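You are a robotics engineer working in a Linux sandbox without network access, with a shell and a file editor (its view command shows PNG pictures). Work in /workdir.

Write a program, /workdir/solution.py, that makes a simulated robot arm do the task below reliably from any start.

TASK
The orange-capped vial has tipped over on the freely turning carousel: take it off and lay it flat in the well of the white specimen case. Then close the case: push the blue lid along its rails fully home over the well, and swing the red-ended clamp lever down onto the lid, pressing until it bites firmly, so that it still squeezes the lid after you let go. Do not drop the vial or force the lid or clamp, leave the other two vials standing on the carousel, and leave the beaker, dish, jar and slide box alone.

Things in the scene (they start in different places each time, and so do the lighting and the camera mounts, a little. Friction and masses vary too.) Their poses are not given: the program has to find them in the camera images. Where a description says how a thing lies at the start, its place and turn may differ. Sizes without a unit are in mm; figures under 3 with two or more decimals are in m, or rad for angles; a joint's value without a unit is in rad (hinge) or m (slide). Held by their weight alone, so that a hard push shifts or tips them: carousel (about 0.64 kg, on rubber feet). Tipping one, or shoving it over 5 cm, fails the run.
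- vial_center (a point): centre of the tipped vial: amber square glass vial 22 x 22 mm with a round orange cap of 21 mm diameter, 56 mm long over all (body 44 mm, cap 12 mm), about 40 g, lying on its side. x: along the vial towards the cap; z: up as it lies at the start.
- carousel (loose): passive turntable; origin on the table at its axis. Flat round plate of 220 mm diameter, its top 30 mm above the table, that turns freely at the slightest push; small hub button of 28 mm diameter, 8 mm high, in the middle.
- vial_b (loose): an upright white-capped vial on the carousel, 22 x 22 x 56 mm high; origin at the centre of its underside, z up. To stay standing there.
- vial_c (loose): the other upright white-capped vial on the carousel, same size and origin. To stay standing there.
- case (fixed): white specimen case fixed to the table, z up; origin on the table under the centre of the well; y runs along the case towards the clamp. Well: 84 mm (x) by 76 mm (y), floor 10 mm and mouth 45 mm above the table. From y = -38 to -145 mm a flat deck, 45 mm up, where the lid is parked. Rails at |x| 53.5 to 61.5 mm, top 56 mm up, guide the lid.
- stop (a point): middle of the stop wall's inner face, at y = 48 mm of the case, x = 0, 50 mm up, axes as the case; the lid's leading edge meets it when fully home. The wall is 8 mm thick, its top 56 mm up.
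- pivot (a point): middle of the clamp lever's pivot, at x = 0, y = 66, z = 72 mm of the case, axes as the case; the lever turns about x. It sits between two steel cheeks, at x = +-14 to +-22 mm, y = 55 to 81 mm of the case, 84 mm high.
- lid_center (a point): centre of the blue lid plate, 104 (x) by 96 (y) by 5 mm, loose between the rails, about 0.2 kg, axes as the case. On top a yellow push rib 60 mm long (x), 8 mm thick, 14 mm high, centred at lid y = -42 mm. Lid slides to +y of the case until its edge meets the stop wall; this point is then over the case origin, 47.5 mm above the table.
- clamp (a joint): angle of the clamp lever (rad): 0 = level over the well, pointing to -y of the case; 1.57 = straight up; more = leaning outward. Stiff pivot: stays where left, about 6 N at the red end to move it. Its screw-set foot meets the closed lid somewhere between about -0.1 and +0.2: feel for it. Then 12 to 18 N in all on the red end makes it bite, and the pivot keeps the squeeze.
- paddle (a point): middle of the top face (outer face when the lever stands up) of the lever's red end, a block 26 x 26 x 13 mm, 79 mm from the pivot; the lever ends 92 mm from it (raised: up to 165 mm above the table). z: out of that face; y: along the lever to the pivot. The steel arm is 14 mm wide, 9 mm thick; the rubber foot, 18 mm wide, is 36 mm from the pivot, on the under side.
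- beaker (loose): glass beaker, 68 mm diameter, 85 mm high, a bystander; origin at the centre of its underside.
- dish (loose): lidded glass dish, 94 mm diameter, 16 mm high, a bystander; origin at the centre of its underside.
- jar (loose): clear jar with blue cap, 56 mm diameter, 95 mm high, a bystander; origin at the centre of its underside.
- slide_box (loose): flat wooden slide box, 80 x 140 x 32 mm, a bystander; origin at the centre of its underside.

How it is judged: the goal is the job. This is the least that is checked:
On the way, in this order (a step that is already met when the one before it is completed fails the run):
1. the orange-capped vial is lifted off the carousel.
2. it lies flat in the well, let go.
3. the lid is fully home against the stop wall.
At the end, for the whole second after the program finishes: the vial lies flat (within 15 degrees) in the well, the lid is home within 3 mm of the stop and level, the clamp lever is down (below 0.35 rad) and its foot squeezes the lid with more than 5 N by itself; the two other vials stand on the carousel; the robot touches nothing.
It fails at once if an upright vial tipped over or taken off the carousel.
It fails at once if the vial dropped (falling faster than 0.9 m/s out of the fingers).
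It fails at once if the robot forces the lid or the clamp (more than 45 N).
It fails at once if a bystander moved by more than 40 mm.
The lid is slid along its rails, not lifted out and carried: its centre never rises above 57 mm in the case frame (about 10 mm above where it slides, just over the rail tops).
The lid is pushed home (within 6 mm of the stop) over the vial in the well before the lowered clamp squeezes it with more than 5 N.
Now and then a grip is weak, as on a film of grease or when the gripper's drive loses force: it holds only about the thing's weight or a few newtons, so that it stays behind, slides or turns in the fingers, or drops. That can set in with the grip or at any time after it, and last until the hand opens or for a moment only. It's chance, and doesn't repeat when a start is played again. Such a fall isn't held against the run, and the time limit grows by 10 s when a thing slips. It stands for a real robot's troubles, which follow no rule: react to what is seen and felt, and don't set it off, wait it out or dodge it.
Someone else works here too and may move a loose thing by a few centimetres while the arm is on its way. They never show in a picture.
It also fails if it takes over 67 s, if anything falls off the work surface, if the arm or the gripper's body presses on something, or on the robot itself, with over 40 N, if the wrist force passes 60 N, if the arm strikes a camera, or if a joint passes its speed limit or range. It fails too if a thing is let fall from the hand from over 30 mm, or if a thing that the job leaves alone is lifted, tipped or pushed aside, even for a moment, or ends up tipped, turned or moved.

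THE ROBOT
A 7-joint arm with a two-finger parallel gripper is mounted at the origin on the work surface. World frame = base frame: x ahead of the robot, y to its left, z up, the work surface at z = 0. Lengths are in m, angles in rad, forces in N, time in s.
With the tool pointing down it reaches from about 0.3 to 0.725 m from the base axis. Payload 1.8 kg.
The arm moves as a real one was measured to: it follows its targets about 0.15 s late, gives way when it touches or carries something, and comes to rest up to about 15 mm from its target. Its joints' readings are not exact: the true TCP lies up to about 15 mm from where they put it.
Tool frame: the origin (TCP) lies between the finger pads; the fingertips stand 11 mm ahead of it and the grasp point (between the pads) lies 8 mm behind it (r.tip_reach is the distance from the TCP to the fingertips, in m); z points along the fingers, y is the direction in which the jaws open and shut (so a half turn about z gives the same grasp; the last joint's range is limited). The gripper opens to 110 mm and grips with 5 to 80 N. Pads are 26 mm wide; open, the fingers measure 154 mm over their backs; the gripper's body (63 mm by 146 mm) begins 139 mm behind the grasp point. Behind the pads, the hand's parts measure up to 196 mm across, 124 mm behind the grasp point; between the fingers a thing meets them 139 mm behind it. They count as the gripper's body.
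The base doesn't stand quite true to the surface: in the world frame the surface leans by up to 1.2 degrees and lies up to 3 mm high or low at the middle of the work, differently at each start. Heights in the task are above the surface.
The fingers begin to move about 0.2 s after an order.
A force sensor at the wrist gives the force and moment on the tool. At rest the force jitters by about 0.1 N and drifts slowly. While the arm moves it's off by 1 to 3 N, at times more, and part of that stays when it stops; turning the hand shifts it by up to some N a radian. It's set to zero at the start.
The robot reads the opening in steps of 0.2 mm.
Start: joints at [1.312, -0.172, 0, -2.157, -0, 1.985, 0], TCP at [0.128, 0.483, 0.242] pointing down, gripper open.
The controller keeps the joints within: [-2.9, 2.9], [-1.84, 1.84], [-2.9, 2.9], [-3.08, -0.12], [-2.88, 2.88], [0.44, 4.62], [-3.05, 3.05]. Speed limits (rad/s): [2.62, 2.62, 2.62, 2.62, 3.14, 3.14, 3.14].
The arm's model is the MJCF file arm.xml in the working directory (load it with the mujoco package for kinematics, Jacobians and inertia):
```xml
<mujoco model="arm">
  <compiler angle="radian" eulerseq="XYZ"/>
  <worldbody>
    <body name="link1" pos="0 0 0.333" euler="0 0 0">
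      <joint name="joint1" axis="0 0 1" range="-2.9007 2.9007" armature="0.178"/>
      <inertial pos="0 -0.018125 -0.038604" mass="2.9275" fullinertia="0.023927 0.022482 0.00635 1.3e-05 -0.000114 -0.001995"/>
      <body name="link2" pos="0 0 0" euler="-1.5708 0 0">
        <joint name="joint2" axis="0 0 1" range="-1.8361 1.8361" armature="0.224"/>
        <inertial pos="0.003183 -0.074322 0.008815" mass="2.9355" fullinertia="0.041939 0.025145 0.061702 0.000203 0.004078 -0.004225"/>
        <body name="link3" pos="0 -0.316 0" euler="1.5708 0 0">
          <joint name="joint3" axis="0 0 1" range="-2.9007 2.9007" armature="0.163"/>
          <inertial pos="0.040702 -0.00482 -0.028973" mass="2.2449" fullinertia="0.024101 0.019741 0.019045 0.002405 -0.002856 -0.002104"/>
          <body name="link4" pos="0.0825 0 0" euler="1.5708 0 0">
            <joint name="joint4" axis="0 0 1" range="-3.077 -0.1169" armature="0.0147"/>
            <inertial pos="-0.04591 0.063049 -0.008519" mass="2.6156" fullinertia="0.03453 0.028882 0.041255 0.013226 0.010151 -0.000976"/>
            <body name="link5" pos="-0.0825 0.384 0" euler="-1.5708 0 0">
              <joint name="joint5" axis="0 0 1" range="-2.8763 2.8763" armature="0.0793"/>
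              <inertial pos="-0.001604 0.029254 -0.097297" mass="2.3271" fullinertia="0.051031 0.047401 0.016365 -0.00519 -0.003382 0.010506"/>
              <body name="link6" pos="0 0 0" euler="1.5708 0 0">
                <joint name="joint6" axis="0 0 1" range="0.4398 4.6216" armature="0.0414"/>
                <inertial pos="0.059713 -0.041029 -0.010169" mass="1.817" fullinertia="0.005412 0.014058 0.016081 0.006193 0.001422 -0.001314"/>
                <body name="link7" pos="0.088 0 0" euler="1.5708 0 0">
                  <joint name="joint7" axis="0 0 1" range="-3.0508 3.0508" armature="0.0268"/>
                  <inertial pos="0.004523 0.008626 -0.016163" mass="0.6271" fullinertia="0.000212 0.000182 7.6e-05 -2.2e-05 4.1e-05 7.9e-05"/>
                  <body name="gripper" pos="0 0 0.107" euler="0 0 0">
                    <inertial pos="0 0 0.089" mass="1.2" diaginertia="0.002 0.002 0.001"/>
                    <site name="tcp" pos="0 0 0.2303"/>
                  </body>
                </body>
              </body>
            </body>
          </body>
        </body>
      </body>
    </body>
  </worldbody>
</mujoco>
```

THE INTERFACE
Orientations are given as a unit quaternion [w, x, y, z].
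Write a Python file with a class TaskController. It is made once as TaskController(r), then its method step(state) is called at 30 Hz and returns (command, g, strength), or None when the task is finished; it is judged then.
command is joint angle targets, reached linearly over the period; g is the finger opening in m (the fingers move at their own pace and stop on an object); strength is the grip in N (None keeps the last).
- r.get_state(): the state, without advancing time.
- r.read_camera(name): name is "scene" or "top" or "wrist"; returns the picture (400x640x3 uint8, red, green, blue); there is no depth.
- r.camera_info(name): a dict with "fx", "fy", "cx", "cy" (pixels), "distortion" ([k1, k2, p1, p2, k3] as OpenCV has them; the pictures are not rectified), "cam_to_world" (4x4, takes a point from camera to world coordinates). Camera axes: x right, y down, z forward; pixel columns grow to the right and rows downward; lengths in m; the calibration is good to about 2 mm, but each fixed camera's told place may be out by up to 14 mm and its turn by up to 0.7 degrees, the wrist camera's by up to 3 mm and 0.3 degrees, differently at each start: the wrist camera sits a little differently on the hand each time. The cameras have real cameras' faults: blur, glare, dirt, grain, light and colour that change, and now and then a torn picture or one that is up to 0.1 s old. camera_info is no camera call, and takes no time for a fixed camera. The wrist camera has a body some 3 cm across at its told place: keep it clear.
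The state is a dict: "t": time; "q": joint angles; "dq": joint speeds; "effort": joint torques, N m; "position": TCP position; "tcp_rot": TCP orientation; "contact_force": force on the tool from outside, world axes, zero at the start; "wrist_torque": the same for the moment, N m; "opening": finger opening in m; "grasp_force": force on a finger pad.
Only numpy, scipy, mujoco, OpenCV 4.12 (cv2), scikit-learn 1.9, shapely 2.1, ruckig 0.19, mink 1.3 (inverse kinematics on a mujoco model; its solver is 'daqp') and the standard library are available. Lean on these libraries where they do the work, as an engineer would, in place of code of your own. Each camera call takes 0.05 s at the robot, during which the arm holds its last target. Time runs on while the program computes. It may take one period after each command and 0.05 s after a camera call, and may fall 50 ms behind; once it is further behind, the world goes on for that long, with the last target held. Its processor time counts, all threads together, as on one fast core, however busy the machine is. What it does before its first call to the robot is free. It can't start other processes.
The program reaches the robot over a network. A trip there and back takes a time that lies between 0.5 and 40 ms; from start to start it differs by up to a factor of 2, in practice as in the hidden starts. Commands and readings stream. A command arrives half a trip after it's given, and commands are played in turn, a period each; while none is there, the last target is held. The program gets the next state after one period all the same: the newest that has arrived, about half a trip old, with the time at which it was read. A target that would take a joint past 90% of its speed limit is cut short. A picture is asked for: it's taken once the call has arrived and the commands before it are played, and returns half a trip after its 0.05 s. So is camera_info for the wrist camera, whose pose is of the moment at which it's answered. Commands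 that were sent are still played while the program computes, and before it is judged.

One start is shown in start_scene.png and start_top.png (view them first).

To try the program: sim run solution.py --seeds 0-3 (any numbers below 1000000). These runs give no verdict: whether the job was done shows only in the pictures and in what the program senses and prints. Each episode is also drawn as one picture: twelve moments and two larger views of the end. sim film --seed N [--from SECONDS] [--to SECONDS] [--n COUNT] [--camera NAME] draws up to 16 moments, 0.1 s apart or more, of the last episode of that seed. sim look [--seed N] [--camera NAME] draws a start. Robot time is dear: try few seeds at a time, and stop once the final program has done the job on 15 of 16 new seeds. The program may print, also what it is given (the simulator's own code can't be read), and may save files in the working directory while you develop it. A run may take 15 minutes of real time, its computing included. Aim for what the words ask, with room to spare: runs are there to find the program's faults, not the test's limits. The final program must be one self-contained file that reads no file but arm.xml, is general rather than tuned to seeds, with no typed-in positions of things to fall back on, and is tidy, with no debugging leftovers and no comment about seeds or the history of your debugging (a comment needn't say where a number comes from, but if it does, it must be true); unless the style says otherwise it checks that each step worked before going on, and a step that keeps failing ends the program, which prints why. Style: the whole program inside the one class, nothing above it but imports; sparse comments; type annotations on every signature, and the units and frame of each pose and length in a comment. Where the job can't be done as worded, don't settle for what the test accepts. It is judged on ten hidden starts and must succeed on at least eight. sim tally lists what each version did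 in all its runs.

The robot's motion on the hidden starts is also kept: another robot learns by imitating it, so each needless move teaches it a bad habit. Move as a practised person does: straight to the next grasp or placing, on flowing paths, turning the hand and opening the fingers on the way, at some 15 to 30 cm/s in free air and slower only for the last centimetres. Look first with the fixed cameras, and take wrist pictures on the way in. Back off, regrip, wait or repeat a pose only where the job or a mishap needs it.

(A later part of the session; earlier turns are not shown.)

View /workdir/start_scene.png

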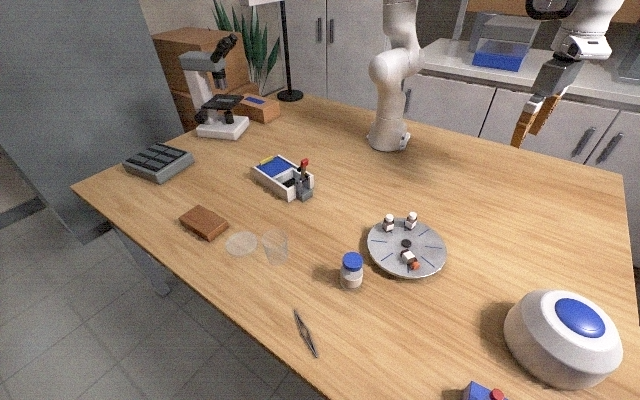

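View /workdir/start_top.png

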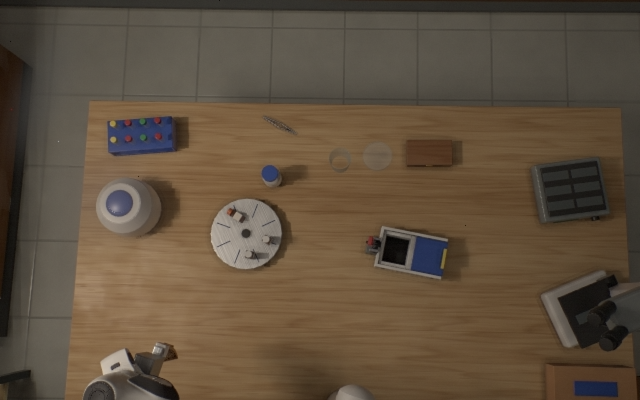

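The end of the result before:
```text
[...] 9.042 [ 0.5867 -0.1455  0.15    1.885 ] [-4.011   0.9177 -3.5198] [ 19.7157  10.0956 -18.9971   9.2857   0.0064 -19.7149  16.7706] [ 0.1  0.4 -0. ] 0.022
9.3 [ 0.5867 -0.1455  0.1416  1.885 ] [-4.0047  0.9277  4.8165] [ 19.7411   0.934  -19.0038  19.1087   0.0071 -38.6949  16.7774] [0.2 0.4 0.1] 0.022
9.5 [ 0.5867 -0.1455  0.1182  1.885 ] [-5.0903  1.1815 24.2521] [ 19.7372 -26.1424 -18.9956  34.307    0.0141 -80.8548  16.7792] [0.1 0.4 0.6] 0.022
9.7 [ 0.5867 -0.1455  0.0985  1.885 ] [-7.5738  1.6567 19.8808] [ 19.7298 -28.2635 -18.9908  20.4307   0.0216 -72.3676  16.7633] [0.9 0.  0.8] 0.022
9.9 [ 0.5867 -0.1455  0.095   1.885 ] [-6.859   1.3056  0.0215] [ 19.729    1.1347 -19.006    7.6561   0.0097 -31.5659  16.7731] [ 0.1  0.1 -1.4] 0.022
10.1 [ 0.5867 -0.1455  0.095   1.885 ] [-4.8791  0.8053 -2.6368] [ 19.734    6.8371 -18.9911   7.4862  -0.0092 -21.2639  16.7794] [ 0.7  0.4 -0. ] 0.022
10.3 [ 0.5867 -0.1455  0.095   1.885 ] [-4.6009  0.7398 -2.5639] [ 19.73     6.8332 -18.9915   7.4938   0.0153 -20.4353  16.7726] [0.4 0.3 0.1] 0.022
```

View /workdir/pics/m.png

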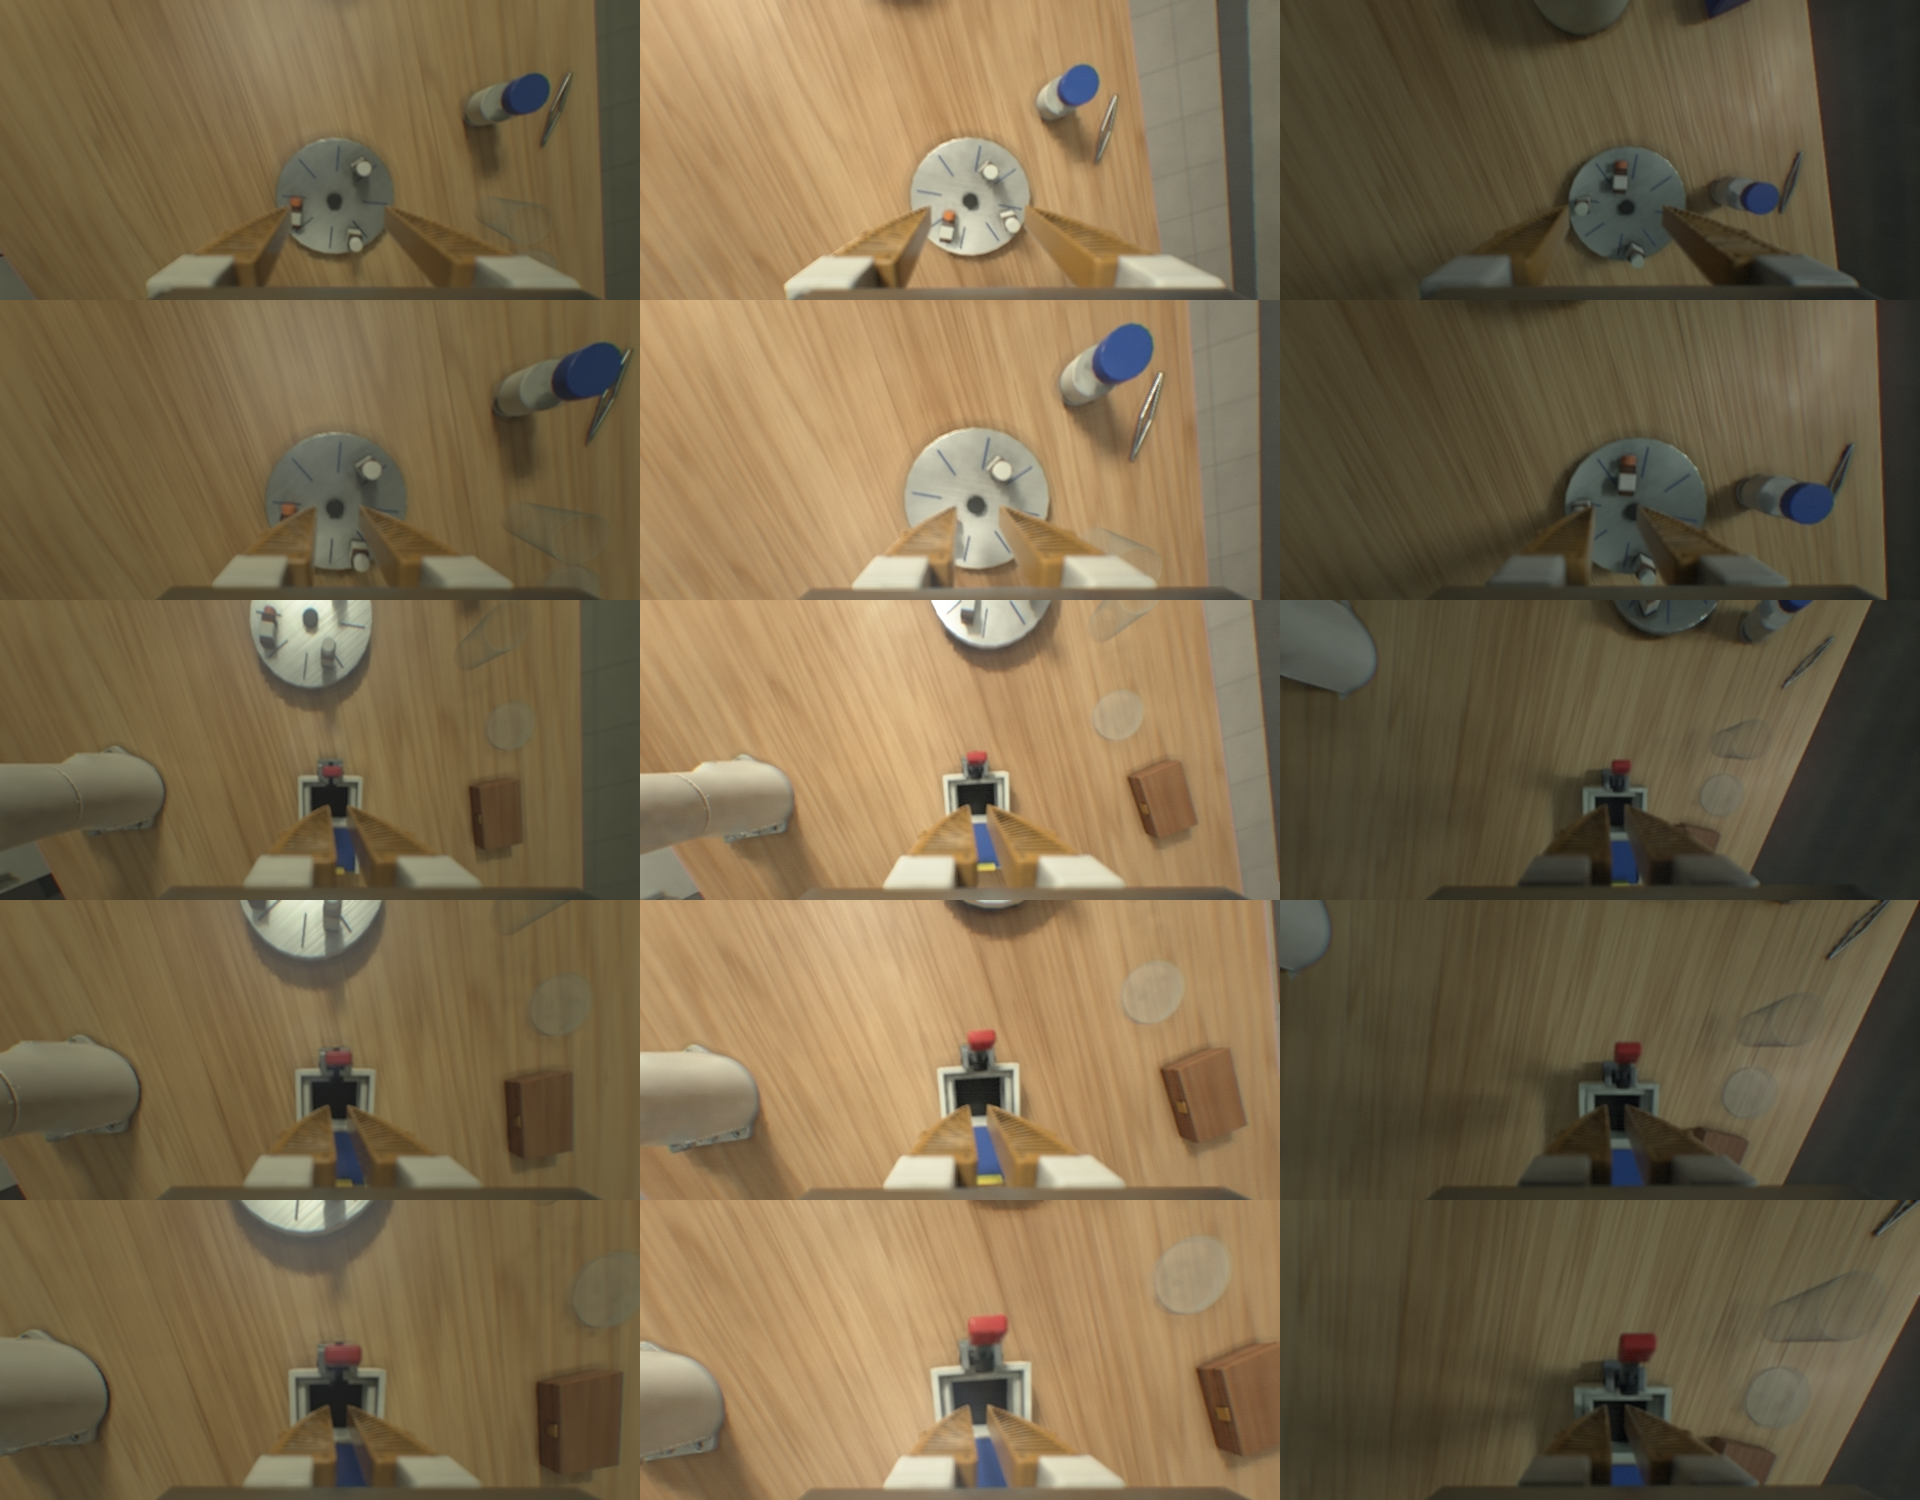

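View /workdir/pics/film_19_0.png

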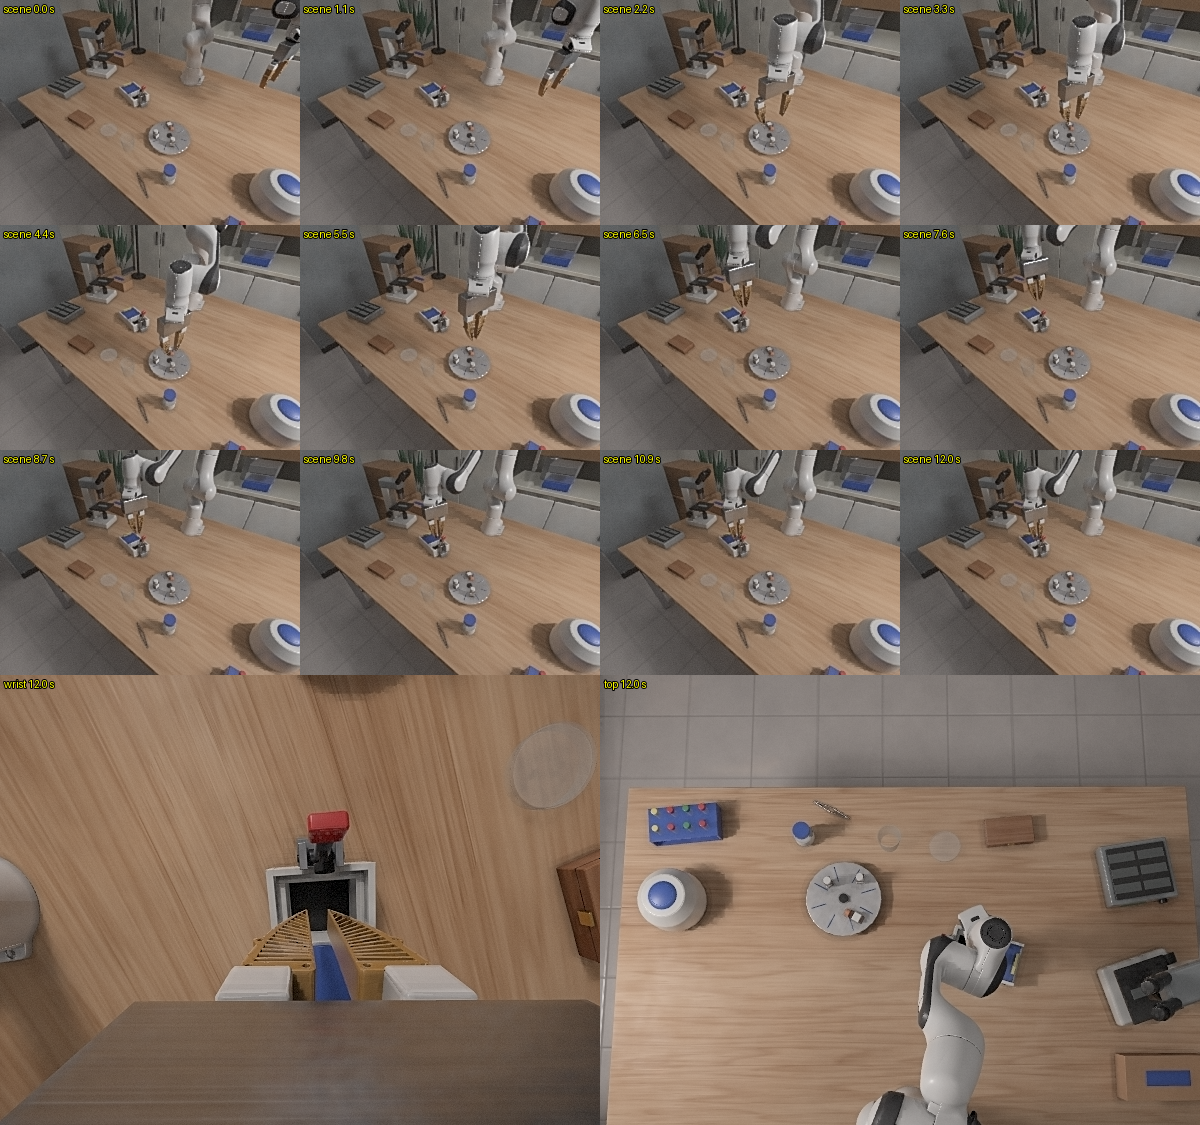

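```bash
cd /workdir; cat > dev/m2.py <<'E'
import pickle,glob,cv2,numpy as np
fs=sorted(glob.glob('data/p1_*.pk'))
rows=[]
for f in fs:
    d=pickle.load(open(f,'rb')); p={x['tag']:x for x in d['pics']}
    r=[]
    for k in ('car18','case9'):
        im=p[k]['img'][125:285,255:415,::-1].astype(float); im=np.clip(im*255/np.percentile(im,99.5),0,255).astype(np.uint8)
        r.append(cv2.resize(im,None,fx=4,fy=4,interpolation=cv2.INTER_CUBIC))
    rows.append(np.vstack(r))
cv2.imwrite('pics/m.png',np.hstack(rows))
E
python dev/m2.py
cat > dev/fitarm.py <<'E'
import pickle,glob,numpy as np,mujoco
from scipy.optimize import least_squares
np.set_printoptions(precision=3,suppress=True,linewidth=200)
m=mujoco.MjModel.from_xml_path('arm.xml'); d=mujoco.MjData(m)
for f in sorted(glob.glob('data/p1_*.pk')):
    L=pickle.load(open(f,'rb'))['log']
    t=np.array([l[0]['t'] for l in L]); t[0]=t[1]-1/30; Q=np.array([l[0]['q'] for l in L]); dQ=np.array([l[0]['dq'] for l in L]); C=np.array([l[2] for l in L]); E=np.array([l[0]['effort'] for l in L])
    ddQ=np.gradient(dQ,t,axis=0)
    for delay in (.033,.05,.066):
        Cd=np.stack([np.interp(t-delay,t,C[:,j]) for j in range(7)],1)
        A=[];b=[]
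        Kq=np.diag([40,30,50,25,35,25,10.]);Kx=np.diag([750,750,750,15,15,15.])
        out=[]
        for i in range(len(t)):
            d.qpos[:]=Q[i]; d.qvel[:]=dQ[i]; mujoco.mj_forward(m,d); J=np.zeros((6,7)); mujoco.mj_jacSite(m,d,J[:3],J[3:],0)
            J2=np.zeros((6,7)); mujoco.mj_jacBody(m,d,J2[:3],J2[3:],8)
            M=np.zeros((7,7)); mujoco.mj_fullM(m,d,M) if False else None
            Ma=np.zeros(7); mujoco.mj_mulM(m,d,Ma,ddQ[i])
            o=[]
            for JJ in (J,J2):
                o.append((JJ.T@Kx@JJ+Kq)@(Cd[i]-Q[i])-(JJ.T@np.diag([37,37,37,2,2,2.])@JJ+np.diag([4,6,5,5,3,2,1.]))@dQ[i]-Ma)
            out.append((o[0],o[1],E[i]-d.qfrc_bias-Ma))
        out=np.array(out)
        for k in (0,1):
            res=[]
            for j in (0,1,3,5,6):
                mv=abs(dQ[:,j])>.03; A=np.c_[np.sign(dQ[mv,j]),dQ[mv,j],np.ones(mv.sum())]; x,*_=np.linalg.lstsq(A,out[mv,k,j],rcond=None); res.append((*x,np.std(A@x-out[mv,k,j])))
            print(delay,k,np.array(res).ravel())
E
python dev/fitarm.py
```

View /workdir/pics/m.png

```text
0.033 0 [ 0.902 13.964 -0.902  1.343  1.809 -1.869 -0.758  2.083  0.902  9.775  1.024  2.079  2.154  1.842  0.299  0.83   0.212  0.837 -0.212  0.106]
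0.033 1 [ 0.75  13.897 -0.75   1.564  2.592  3.18  -1.015  1.75   1.88   4.403  0.659  1.402  0.869  0.243  0.112  0.156  0.212  0.837 -0.212  0.106]
0.05 0 [ 0.832 10.785 -0.832  0.856  1.548 -2.058 -0.839  1.606  0.575  8.627  0.967  1.908  2.109  1.903  0.231  0.692  0.209  0.674 -0.209  0.08 ]
0.05 1 [ 0.684 10.66  -0.684  1.059  2.301  2.66  -1.074  1.295  1.55   3.704  0.617  1.036  0.857  0.258  0.088  0.112  0.209  0.674 -0.209  0.08 ]
0.066 0 [ 0.766  7.791 -0.766  0.416  1.303 -2.242 -0.916  1.171  0.268  7.539  0.914  1.804  2.067  1.959  0.166  0.567  0.207  0.521 -0.207  0.057]
0.066 1 [ 0.622  7.612 -0.622  0.589  2.028  2.164 -1.129  0.87   1.239  3.041  0.578  0.694  0.846  0.272  0.066  0.074  0.207  0.521 -0.207  0.057]
0.033 0 [ 0.887 17.774 -0.887  1.985  3.339 -5.452 -1.03   2.378  0.901  9.049  1.085  2.755  1.335  4.612  0.438  1.968  0.207  0.877 -0.207  0.108]
0.033 1 [ 1.03  17.359 -1.03   2.236  3.536  2.207 -1.245  2.174  2.605  2.219  0.828  1.58   0.776  0.573  0.114  0.369  0.207  0.877 -0.207  0.108]
0.05 0 [ 0.752 14.231 -0.752  1.374  2.856 -4.902 -1.042  1.896  0.488  8.088  0.962  2.378  1.359  4.377  0.367  1.656  0.206  0.724 -0.206  0.085]
0.05 1 [ 0.894 13.776 -0.894  1.581  3.111  1.88  -1.248  1.677  2.149  1.989  0.732  1.219  0.783  0.516  0.091  0.277  0.206  0.724 -0.206  0.085]
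0.066 0 [ 0.625 10.895 -0.625  0.844  2.4   -4.383 -1.054  1.464  0.098  7.182  0.847  2.046  1.383  4.156  0.299  1.366  0.206  0.58  -0.206  0.063]
0.066 1 [ 0.766 10.401 -0.766  0.983  2.711  1.571 -1.25   1.213  1.72   1.773  0.642  0.883  0.789  0.463  0.069  0.193  0.206  0.58  -0.206  0.063]
0.033 0 [ 0.627 19.758 -0.627  1.963  3.722 -5.545 -1.58   2.465  0.936 10.174  1.1    2.208  2.695  0.652  0.585  1.261  0.176  1.328 -0.176  0.27 ]
0.033 1 [ 0.802 19.462 -0.802  2.089  4.036  1.96  -1.647  2.16   2.337  1.76   0.552  1.636  0.985 -0.127  0.155  0.23   0.176  1.328 -0.176  0.27 ]
0.05 0 [ 0.545 15.71  -0.545  1.366  3.124 -4.91  -1.506  1.953  0.62   9.232  1.064  1.951  2.548  1.012  0.499  1.047  0.182  1.072 -0.182  0.206]
0.05 1 [ 0.725 15.373 -0.725  1.474  3.501  1.787 -1.59   1.648  1.973  1.559  0.546  1.257  0.946 -0.006  0.13   0.166  0.182  1.072 -0.182  0.206]
0.066 0 [ 0.469 11.897 -0.469  0.823  2.561 -4.314 -1.436  1.486  0.322  8.344  1.03   1.76   2.41   1.35   0.419  0.849  0.187  0.831 -0.187  0.147]
0.066 1 [ 0.653 11.521 -0.653  0.904  2.996  1.621 -1.537  1.17   1.63   1.369  0.541  0.903  0.909  0.108  0.106  0.108  0.187  0.831 -0.187  0.147]
```

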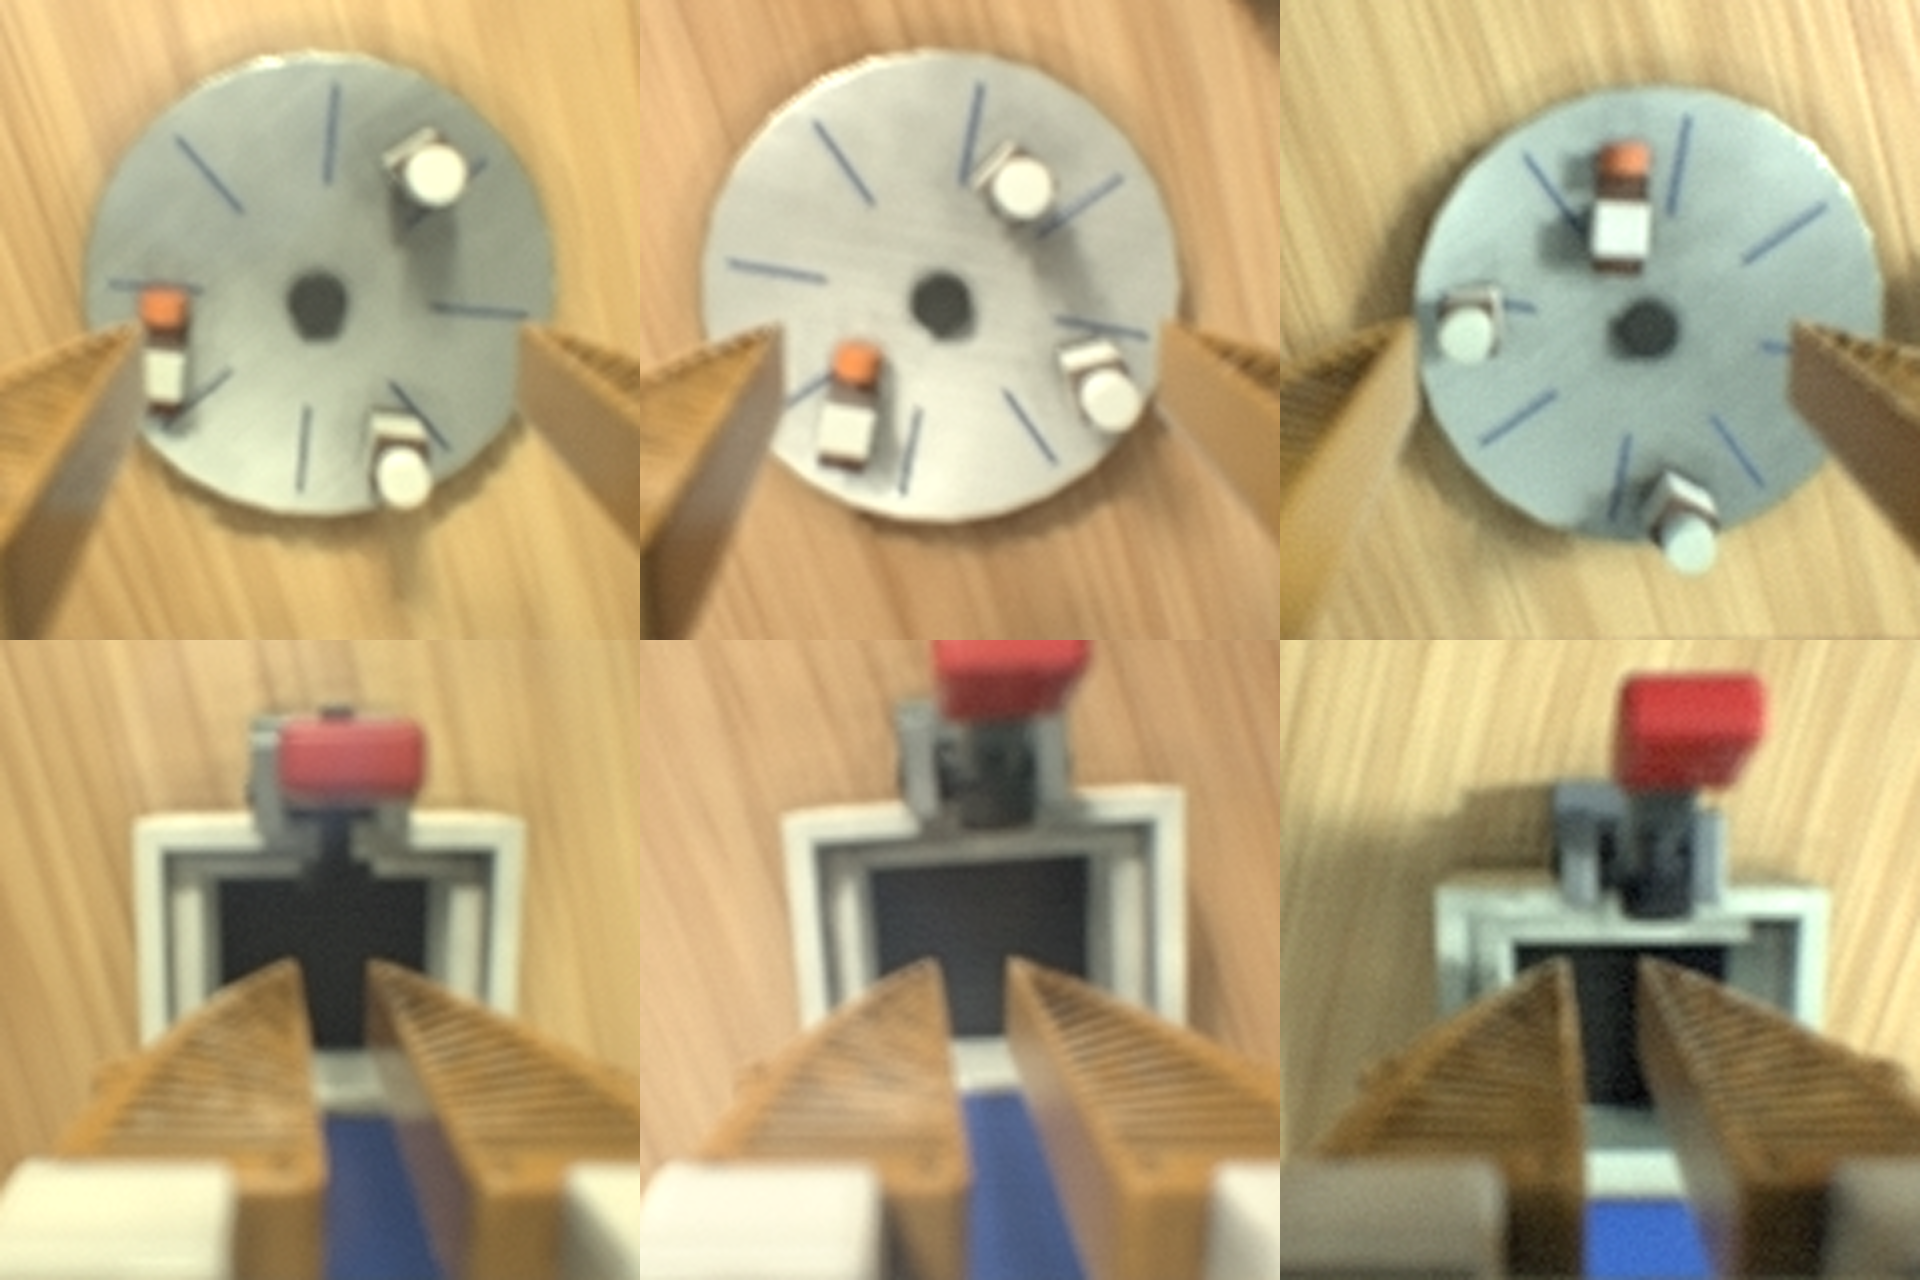

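```bash
cd /workdir; cat > dev/armsim.py <<'E'
import pickle,glob,numpy as np,mujoco
from scipy.optimize import least_squares
np.set_printoptions(precision=3,suppress=True,linewidth=200)
KQ=np.diag([40,30,50,25,35,25,10.]);KX=np.diag([750,750,750,15,15,15.]);DQ=np.diag([4,6,5,5,3,2,1.]);DX=np.diag([37,37,37,2,2,2.])
class Arm:
    def __init__(s,q,fr,bias,visc=0):
        s.m=mujoco.MjModel.from_xml_path('arm.xml'); s.m.opt.gravity[:]=0; s.m.opt.timestep=1/480; s.m.dof_frictionloss[:]=fr; s.m.dof_solimp[:,:2]=.9999; s.m.dof_solref[:,0]=.005;s.m.dof_damping[:]=visc
        s.d=mujoco.MjData(s.m); s.d.qpos[:]=q; s.bias=bias; s.J=np.zeros((6,7)); mujoco.mj_forward(s.m,s.d)
    def step(s,c):
        d=s.d;J=s.J; mujoco.mj_jacBody(s.m,d,J[:3],J[3:],8)
        d.qfrc_applied[:]=(J.T@KX@J+KQ)@(c-d.qpos)-(J.T@DX@J+DQ)@d.qvel+s.bias+d.qfrc_bias; mujoco.mj_step(s.m,d)
def replay(L,x):
    t=np.array([l[0]['t'] for l in L]); t[0]=t[1]-1/30; Q=np.array([l[0]['q'] for l in L]); C=np.array([l[2] for l in L])
    a=Arm(Q[0],np.abs(x[1:8]),x[8:15]); ts=np.arange(t[0],t[-1],1/480); Cd=np.stack([np.interp(ts-x[0],t,C[:,j]) for j in range(7)],1); o=[]
    for c in Cd: a.step(c); o.append(a.d.qpos.copy())
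    o=np.array(o); return np.stack([np.interp(t,ts,o[:,j]) for j in range(7)],1)-Q
if __name__=='__main__':
  for f in sorted(glob.glob('data/p1_*.pk')):
    L=pickle.load(open(f,'rb'))['log']
    r=least_squares(lambda x:np.r_[replay(L,x).ravel(),.003*x[8:]],np.r_[.085,1,2,1,1.4,.8,.85,.2,np.full(7,.05)],diff_step=.02,max_nfev=12)
    print(r.x,replay(L,r.x).std(0)*1000)
E
time python dev/armsim.py
```

```text
[ 0.109  1.132  1.565  0.351  0.834  4.505  0.823  0.696 -0.086  1.32  -0.707 -0.635  0.002 -0.069 -0.27 ] [2.226 1.504 1.956 1.177 0.008 0.82  0.953]
[  0.119   1.099   1.642   0.371   0.82  -14.915   0.838   0.658  -0.067   1.349  -0.692  -0.648  -0.047  -0.052  -0.236] [2.915 2.398 2.277 2.636 0.041 1.762 0.862]
[  0.117   1.603   1.832   0.395   0.828 242.152   0.857   0.579  -0.607   1.55   -0.685  -0.726   0.013  -0.067  -0.155] [2.091 1.717 1.664 1.479 0.009 1.351 0.971]

real	0m34.120s
user	0m41.246s
sys	0m0.152s
```

```bash
cd /workdir; cat > dev/tune.py <<'E'
import sys; sys.path.insert(0,'dev')
from armsim import *
from scipy.spatial.transform import Rotation as Rot
m=mujoco.MjModel.from_xml_path('arm.xml'); d=mujoco.MjData(m)
def fk(q):
    d.qpos[:]=q; mujoco.mj_kinematics(m,d); return d.site_xpos[0].copy()
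def ik(q,p):
    c,n=np.cos(p[3]),np.sin(p[3]); R=np.array([[c,n,0],[n,-c,0],[0,0,-1]]); q=q.copy(); J=np.zeros((6,7))
    for _ in range(3):
        fk(q); mujoco.mj_comPos(m,d); mujoco.mj_jacSite(m,d,J[:3],J[3:],0)
        e=np.r_[p[:3]-d.site_xpos[0],Rot.from_matrix(R@d.site_xmat[0].reshape(3,3).T).as_rotvec()]
        k=[0,1,3,4,5,6]; q[k]+=np.linalg.solve(J[:,k],e)
    mujoco.mj_jacBody(m,d,J[:3],J[3:],8)
    return q,J
q0=np.array([1.312,-.172,0,-2.157,0,1.985,0]); p0=np.r_[fk(q0),1.312]
segs=[(0,2,[.4,-.2,-.1,1]),(1.7,1.3,[0,0,-.095,0]),(3.6,1.1,[0,0,.16,0]),(3.95,1.7,[0,-.4,0,-.8]),(5.3,1.5,[0,0,-.18,0]),(7.4,.7,[0,0,.07,0]),(7.8,1,[0,-.16,0,0]),(8.6,.6,[0,0,-.03,0]),(9.2,1.4,[0,.1,0,0])]
def ref(t):
    p=p0.copy()
    for a,T,D in segs:
        u=np.clip((t-a)/T,0,1); p+=np.array(D)*u**3*(10-15*u+6*u*u)
    return p
def run(ff,fv,kp,ki,lag,v0=.03,dl=.115,fs=1):
    a=Arm(q0,np.array([1.2,1.65,.37,.83,.9,.83,.65])*fs,np.array([-.1,1.35,-.7,-.65,0,-.06,-.24])); q=q0.copy(); I=np.zeros(3); T=[-1];C=[q0];E=[];qr=q0.copy();V=[]
    for i in range(345):
        t=i/30; x=fk(a.d.qpos); e=ref(t-lag)[:3]-x; E.append(e); V.append(x)
        I+=ki*e/30
        qn,J=ik(qr,ref(t)); dq=(qn-qr)*30; qr=qn
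        q,J=ik(qr,ref(t)+np.r_[I+kp*e,0])
        K=J.T@KX@J+KQ; D=J.T@DX@J+DQ
        c=q+np.linalg.solve(K,fv*D@dq+ff*np.array([1.2,1.65,.37,.83,.9,.83,.6])*np.tanh(dq/v0))
        T.append(t);C.append(c); Ca=np.array(C[-8:]);Ta=T[-8:]
        for k in range(16):
            a.step(np.array([np.interp(t+k/480-dl,Ta,Ca[:,j]) for j in range(7)]))
    E=np.array(E)*1000; n=np.linalg.norm(E,axis=1)
    print((ff,fv,kp,ki,lag,v0,dl,fs),'rms',n.std().round(1),n.mean().round(1),'max',n.max().round(1),[E[int(t*30)].round(1) for t in (2.8,3.2,6.6,7.0,9.3,10.8)],'jerk',np.abs(np.diff(V,3,axis=0)).mean()*27000)
run(0,0,0,0,.2);run(0,0,0,3,.2);run(1,0,0,0,.2);run(1,0,0,2,.2);run(1,1,0,0,.115);run(1,1,0,2,.115);run(1,1,.3,2.5,.115);run(.8,1,.3,2.5,.115,.02);run(.9,.7,.3,2.5,.14,.02);run(.9,1,0,2.5,.115,.02);run(.9,1,0,2.5,.115,.02,.14,.7);run(.9,1,.3,2.5,.115,.02,.14,1.3)
E
python dev/tune.py
```

```text
(0, 0, 0, 0, 0.2, 0.03, 0.115, 1) rms 3.4 7.1 max 15.0 [array([5.3, 3.6, 2.4]), array([3.5, 2.7, 0.7]), array([7.8, 0.1, 3.2]), array([4.8, 1. , 1.5]), array([ 6.8, -3.5,  1.4]), array([0.9, 1.8, 4.6])] jerk 1.2962536382553815
(0, 0, 0, 3, 0.2, 0.03, 0.115, 1) rms 3.9 5.6 max 17.4 [array([0.4, 0.9, 3.3]), array([-1.8, -0.9, -1.2]), array([0.3, 0.4, 0. ]), array([-2.7,  0.8, -1.7]), array([ 0.1, -5.9, -0.4]), array([ 2.8,  1.9, -1.3])] jerk 1.507553407438791
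(1, 0, 0, 0, 0.2, 0.03, 0.115, 1) rms 3.3 6.2 max 13.9 [array([0.5, 1.8, 6.2]), array([-0.5,  1.3,  4. ]), array([3.1, 1.6, 7.4]), array([1.3, 2.2, 5.3]), array([1.6, 0.6, 4.9]), array([0.8, 0.7, 2.7])] jerk 1.4635306129225734
(1, 0, 0, 2, 0.2, 0.03, 0.115, 1) rms 2.7 4.4 max 11.2 [array([ 1.4, -0.7,  2.7]), array([-0.5, -0.8, -0.9]), array([ 0.5, -0.9,  2.2]), array([-1.6,  0.1, -1.1]), array([-1.1, -6. ,  2.1]), array([ 1.9,  1.8, -0.8])] jerk 1.5136215163172304
(1, 1, 0, 0, 0.115, 0.03, 0.115, 1) rms 2.5 5.5 max 12.0 [array([-1.5,  2. ,  5.6]), array([-2.1,  1.7,  5.5]), array([0.4, 2.7, 7.4]), array([-0.5,  3. ,  6.9]), array([1.3, 1.1, 7.7]), array([1.3, 0.4, 2.3])] jerk 1.4405144440083646
(1, 1, 0, 2, 0.115, 0.03, 0.115, 1) rms 3.4 5.2 max 20.2 [array([ 1.4, -0.9,  4.9]), array([-1.4, -1.2,  1.8]), array([-1.3, -0.6,  6.8]), array([-2.8,  0.2,  1.9]), array([ 1.1, -4.4,  4.7]), array([ 1.4,  0.5, -0.6])] jerk 1.6475912263912458
(1, 1, 0.3, 2.5, 0.115, 0.03, 0.115, 1) rms 3.3 4.2 max 18.9 [array([-0.4, -1. ,  3.5]), array([-0.6, -0.8,  0.3]), array([-1.2, -0.3,  4.2]), array([-1.7,  0.1,  0.8]), array([ 2.3, -2.6,  6. ]), array([ 1.2,  1. , -0.2])] jerk 1.8083110241908886
(0.8, 1, 0.3, 2.5, 0.115, 0.02, 0.115, 1) rms 3.4 4.2 max 19.3 [array([-0.4, -1. ,  3.3]), array([-0.4, -0.6,  0.3]), array([-1.2, -0.2,  4.2]), array([-1.6,  0.1,  1.1]), array([ 2.7, -2.8,  6.1]), array([0.7, 0.5, 0.2])] jerk 1.772039733578985
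(0.9, 0.7, 0.3, 2.5, 0.14, 0.02, 0.115, 1) rms 2.6 3.5 max 14.6 [array([-0.3, -0.9,  2.7]), array([-0.5, -0.7, -0.4]), array([-0.8, -0.4,  3.2]), array([-1.5,  0.1,  0.5]), array([ 1.7, -2.7,  6.3]), array([ 0.8, -0. ,  0. ])] jerk 1.5798412792375958
(0.9, 1, 0, 2.5, 0.115, 0.02, 0.115, 1) rms 3.5 5.4 max 20.0 [array([ 0.8, -0.3,  5.8]), array([-2.9, -1.7,  1. ]), array([-1.8,  0.1,  6.7]), array([-3.2,  0.6,  1.1]), array([ 2.4, -5.9,  3.3]), array([ 1.2,  0.6, -0.6])] jerk 1.660330641909752
(0.9, 1, 0, 2.5, 0.115, 0.02, 0.14, 0.7) rms 4.9 7.5 max 25.2 [array([2.6, 0.8, 5.7]), array([-4.6, -2.5,  2.6]), array([-0.7, -0. , 10.7]), array([-5.6,  1.2,  3.4]), array([-0.9, -6.2,  5.3]), array([ 0.8, -0.8, -0.5])] jerk 1.80993207001168
(0.9, 1, 0.3, 2.5, 0.115, 0.02, 0.14, 1.3) rms 4.8 6.6 max 28.3 [array([-1.3, -0.3,  5.6]), array([-1.4, -0.6,  3.2]), array([-1.8,  1.1,  6.6]), array([-2.1,  0.6,  4.4]), array([ 5.5, -3.4,  4.6]), array([ 1.2, -1.2,  0.4])] jerk 1.9900624555091262
```

```bash
cd /workdir; sed -i '$d' dev/tune.py; cat >> dev/tune.py <<'E'
for a in [(1,0,.5,3,.2,.02),(1,0,.5,3,.22,.02),(1,.5,.5,3,.165,.02),(1,.7,.5,3,.15,.02),(1,.7,.5,3,.15,.008),(1,.7,.8,3,.15,.008),(1,.7,.5,1.5,.15,.008),(1,1,.5,2,.13,.008),(1,.7,.5,2,.15,.008,.135,.7),(1,.7,.5,2,.15,.008,.1,1.3)]: run(*a)
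E
python dev/tune.py
```

```text
(1, 0, 0.5, 3, 0.2, 0.02, 0.115, 1) rms 2.1 3.3 max 8.8 [array([-0.3, -0.9,  1.3]), array([ 0.4, -0.4, -1.9]), array([ 0. , -0.3,  0.8]), array([-1.5,  0.2, -1.1]), array([-0.3, -1.8,  2.4]), array([1.3, 1.4, 0.7])] jerk 1.798703284697016
(1, 0, 0.5, 3, 0.22, 0.02, 0.115, 1) rms 2.6 4.3 max 11.3 [array([ 0.1, -0.9,  0.8]), array([ 0.7, -0.5, -3. ]), array([ 0.2, -0.8, -0. ]), array([-1.5, -0.3, -3.2]), array([ 0. , -2.4,  1.5]), array([0.9, 2.5, 0.7])] jerk 1.812708555768144
(1, 0.5, 0.5, 3, 0.165, 0.02, 0.115, 1) rms 2.3 3.2 max 11.3 [array([-0.3, -1. ,  0.9]), array([ 0.3, -0.4, -1.4]), array([-0. , -0.5,  1.3]), array([-1.2, -0.1, -0.7]), array([ 0.3, -1.6,  5. ]), array([ 0.7,  1.2, -0.1])] jerk 1.7501892029021724
(1, 0.7, 0.5, 3, 0.15, 0.02, 0.115, 1) rms 2.6 3.3 max 12.8 [array([-0.3, -1. ,  1. ]), array([ 0.3, -0.2, -1.1]), array([-0. , -0.6,  1.6]), array([-1. , -0.1, -0.4]), array([ 0.7, -1.6,  5.8]), array([ 0.3,  1.1, -0.6])] jerk 1.7926284145577822
(1, 0.7, 0.5, 3, 0.15, 0.008, 0.115, 1) rms 2.5 3.3 max 12.6 [array([-0.2, -1. ,  1. ]), array([ 0.3, -0.2, -0.8]), array([-0. , -0.5,  1.7]), array([-1.1, -0.1, -0.4]), array([ 0.6, -1.4,  6. ]), array([-0.3,  1.3, -0.5])] jerk 1.7649932966601887
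(1, 0.7, 0.8, 3, 0.15, 0.008, 0.115, 1) rms 2.5 3.5 max 13.7 [array([-0.4,  0.9, -1.5]), array([-1.5, -2.1, -0.2]), array([ 1.5, -0.6,  3.9]), array([-2.3,  0.3, -1.5]), array([-0.6, -1.6,  3.7]), array([-0.9,  3.6, -1. ])] jerk 2.696131081227186
(1, 0.7, 0.5, 1.5, 0.15, 0.008, 0.115, 1) rms 2.2 3.0 max 11.6 [array([ 1. , -1.3,  1.6]), array([ 0.7, -0.9,  0.2]), array([-0. , -1.5,  3.2]), array([-1.1, -0.7,  0.6]), array([-0.1, -1.8,  5.2]), array([-0.4,  0.5, -0.4])] jerk 1.4971628374114991
(1, 1, 0.5, 2, 0.13, 0.008, 0.115, 1) rms 2.8 3.5 max 15.0 [array([ 0.7, -1.1,  1.6]), array([ 0.6, -0.4, -0. ]), array([-0.5, -1.3,  3.4]), array([-1.2, -0.5,  0.3]), array([ 0.3, -1.9,  6.7]), array([-0.4,  0.7, -0.6])] jerk 1.792145442998854
(1, 0.7, 0.5, 2, 0.15, 0.008, 0.135, 0.7) rms 2.7 3.5 max 14.9 [array([-0.2, -0.6,  3.1]), array([-0.5, -0.7,  0.6]), array([-0.5, -0.3,  3.3]), array([-1.7,  0. ,  1.3]), array([ 0.1, -0.1,  6.7]), array([ 0.8, -0. , -0.3])] jerk 1.9953208422961746
(1, 0.7, 0.5, 2, 0.15, 0.008, 0.1, 1.3) rms 2.4 3.8 max 11.3 [array([ 1.3, -1.7,  0.6]), array([ 0.8, -0.8, -0.9]), array([-0.2, -1.8,  2.2]), array([-1. , -0.7, -1.7]), array([ 0.2, -3.2,  5.5]), array([-0.5,  1.5, -0.4])] jerk 1.6791225362027231
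```

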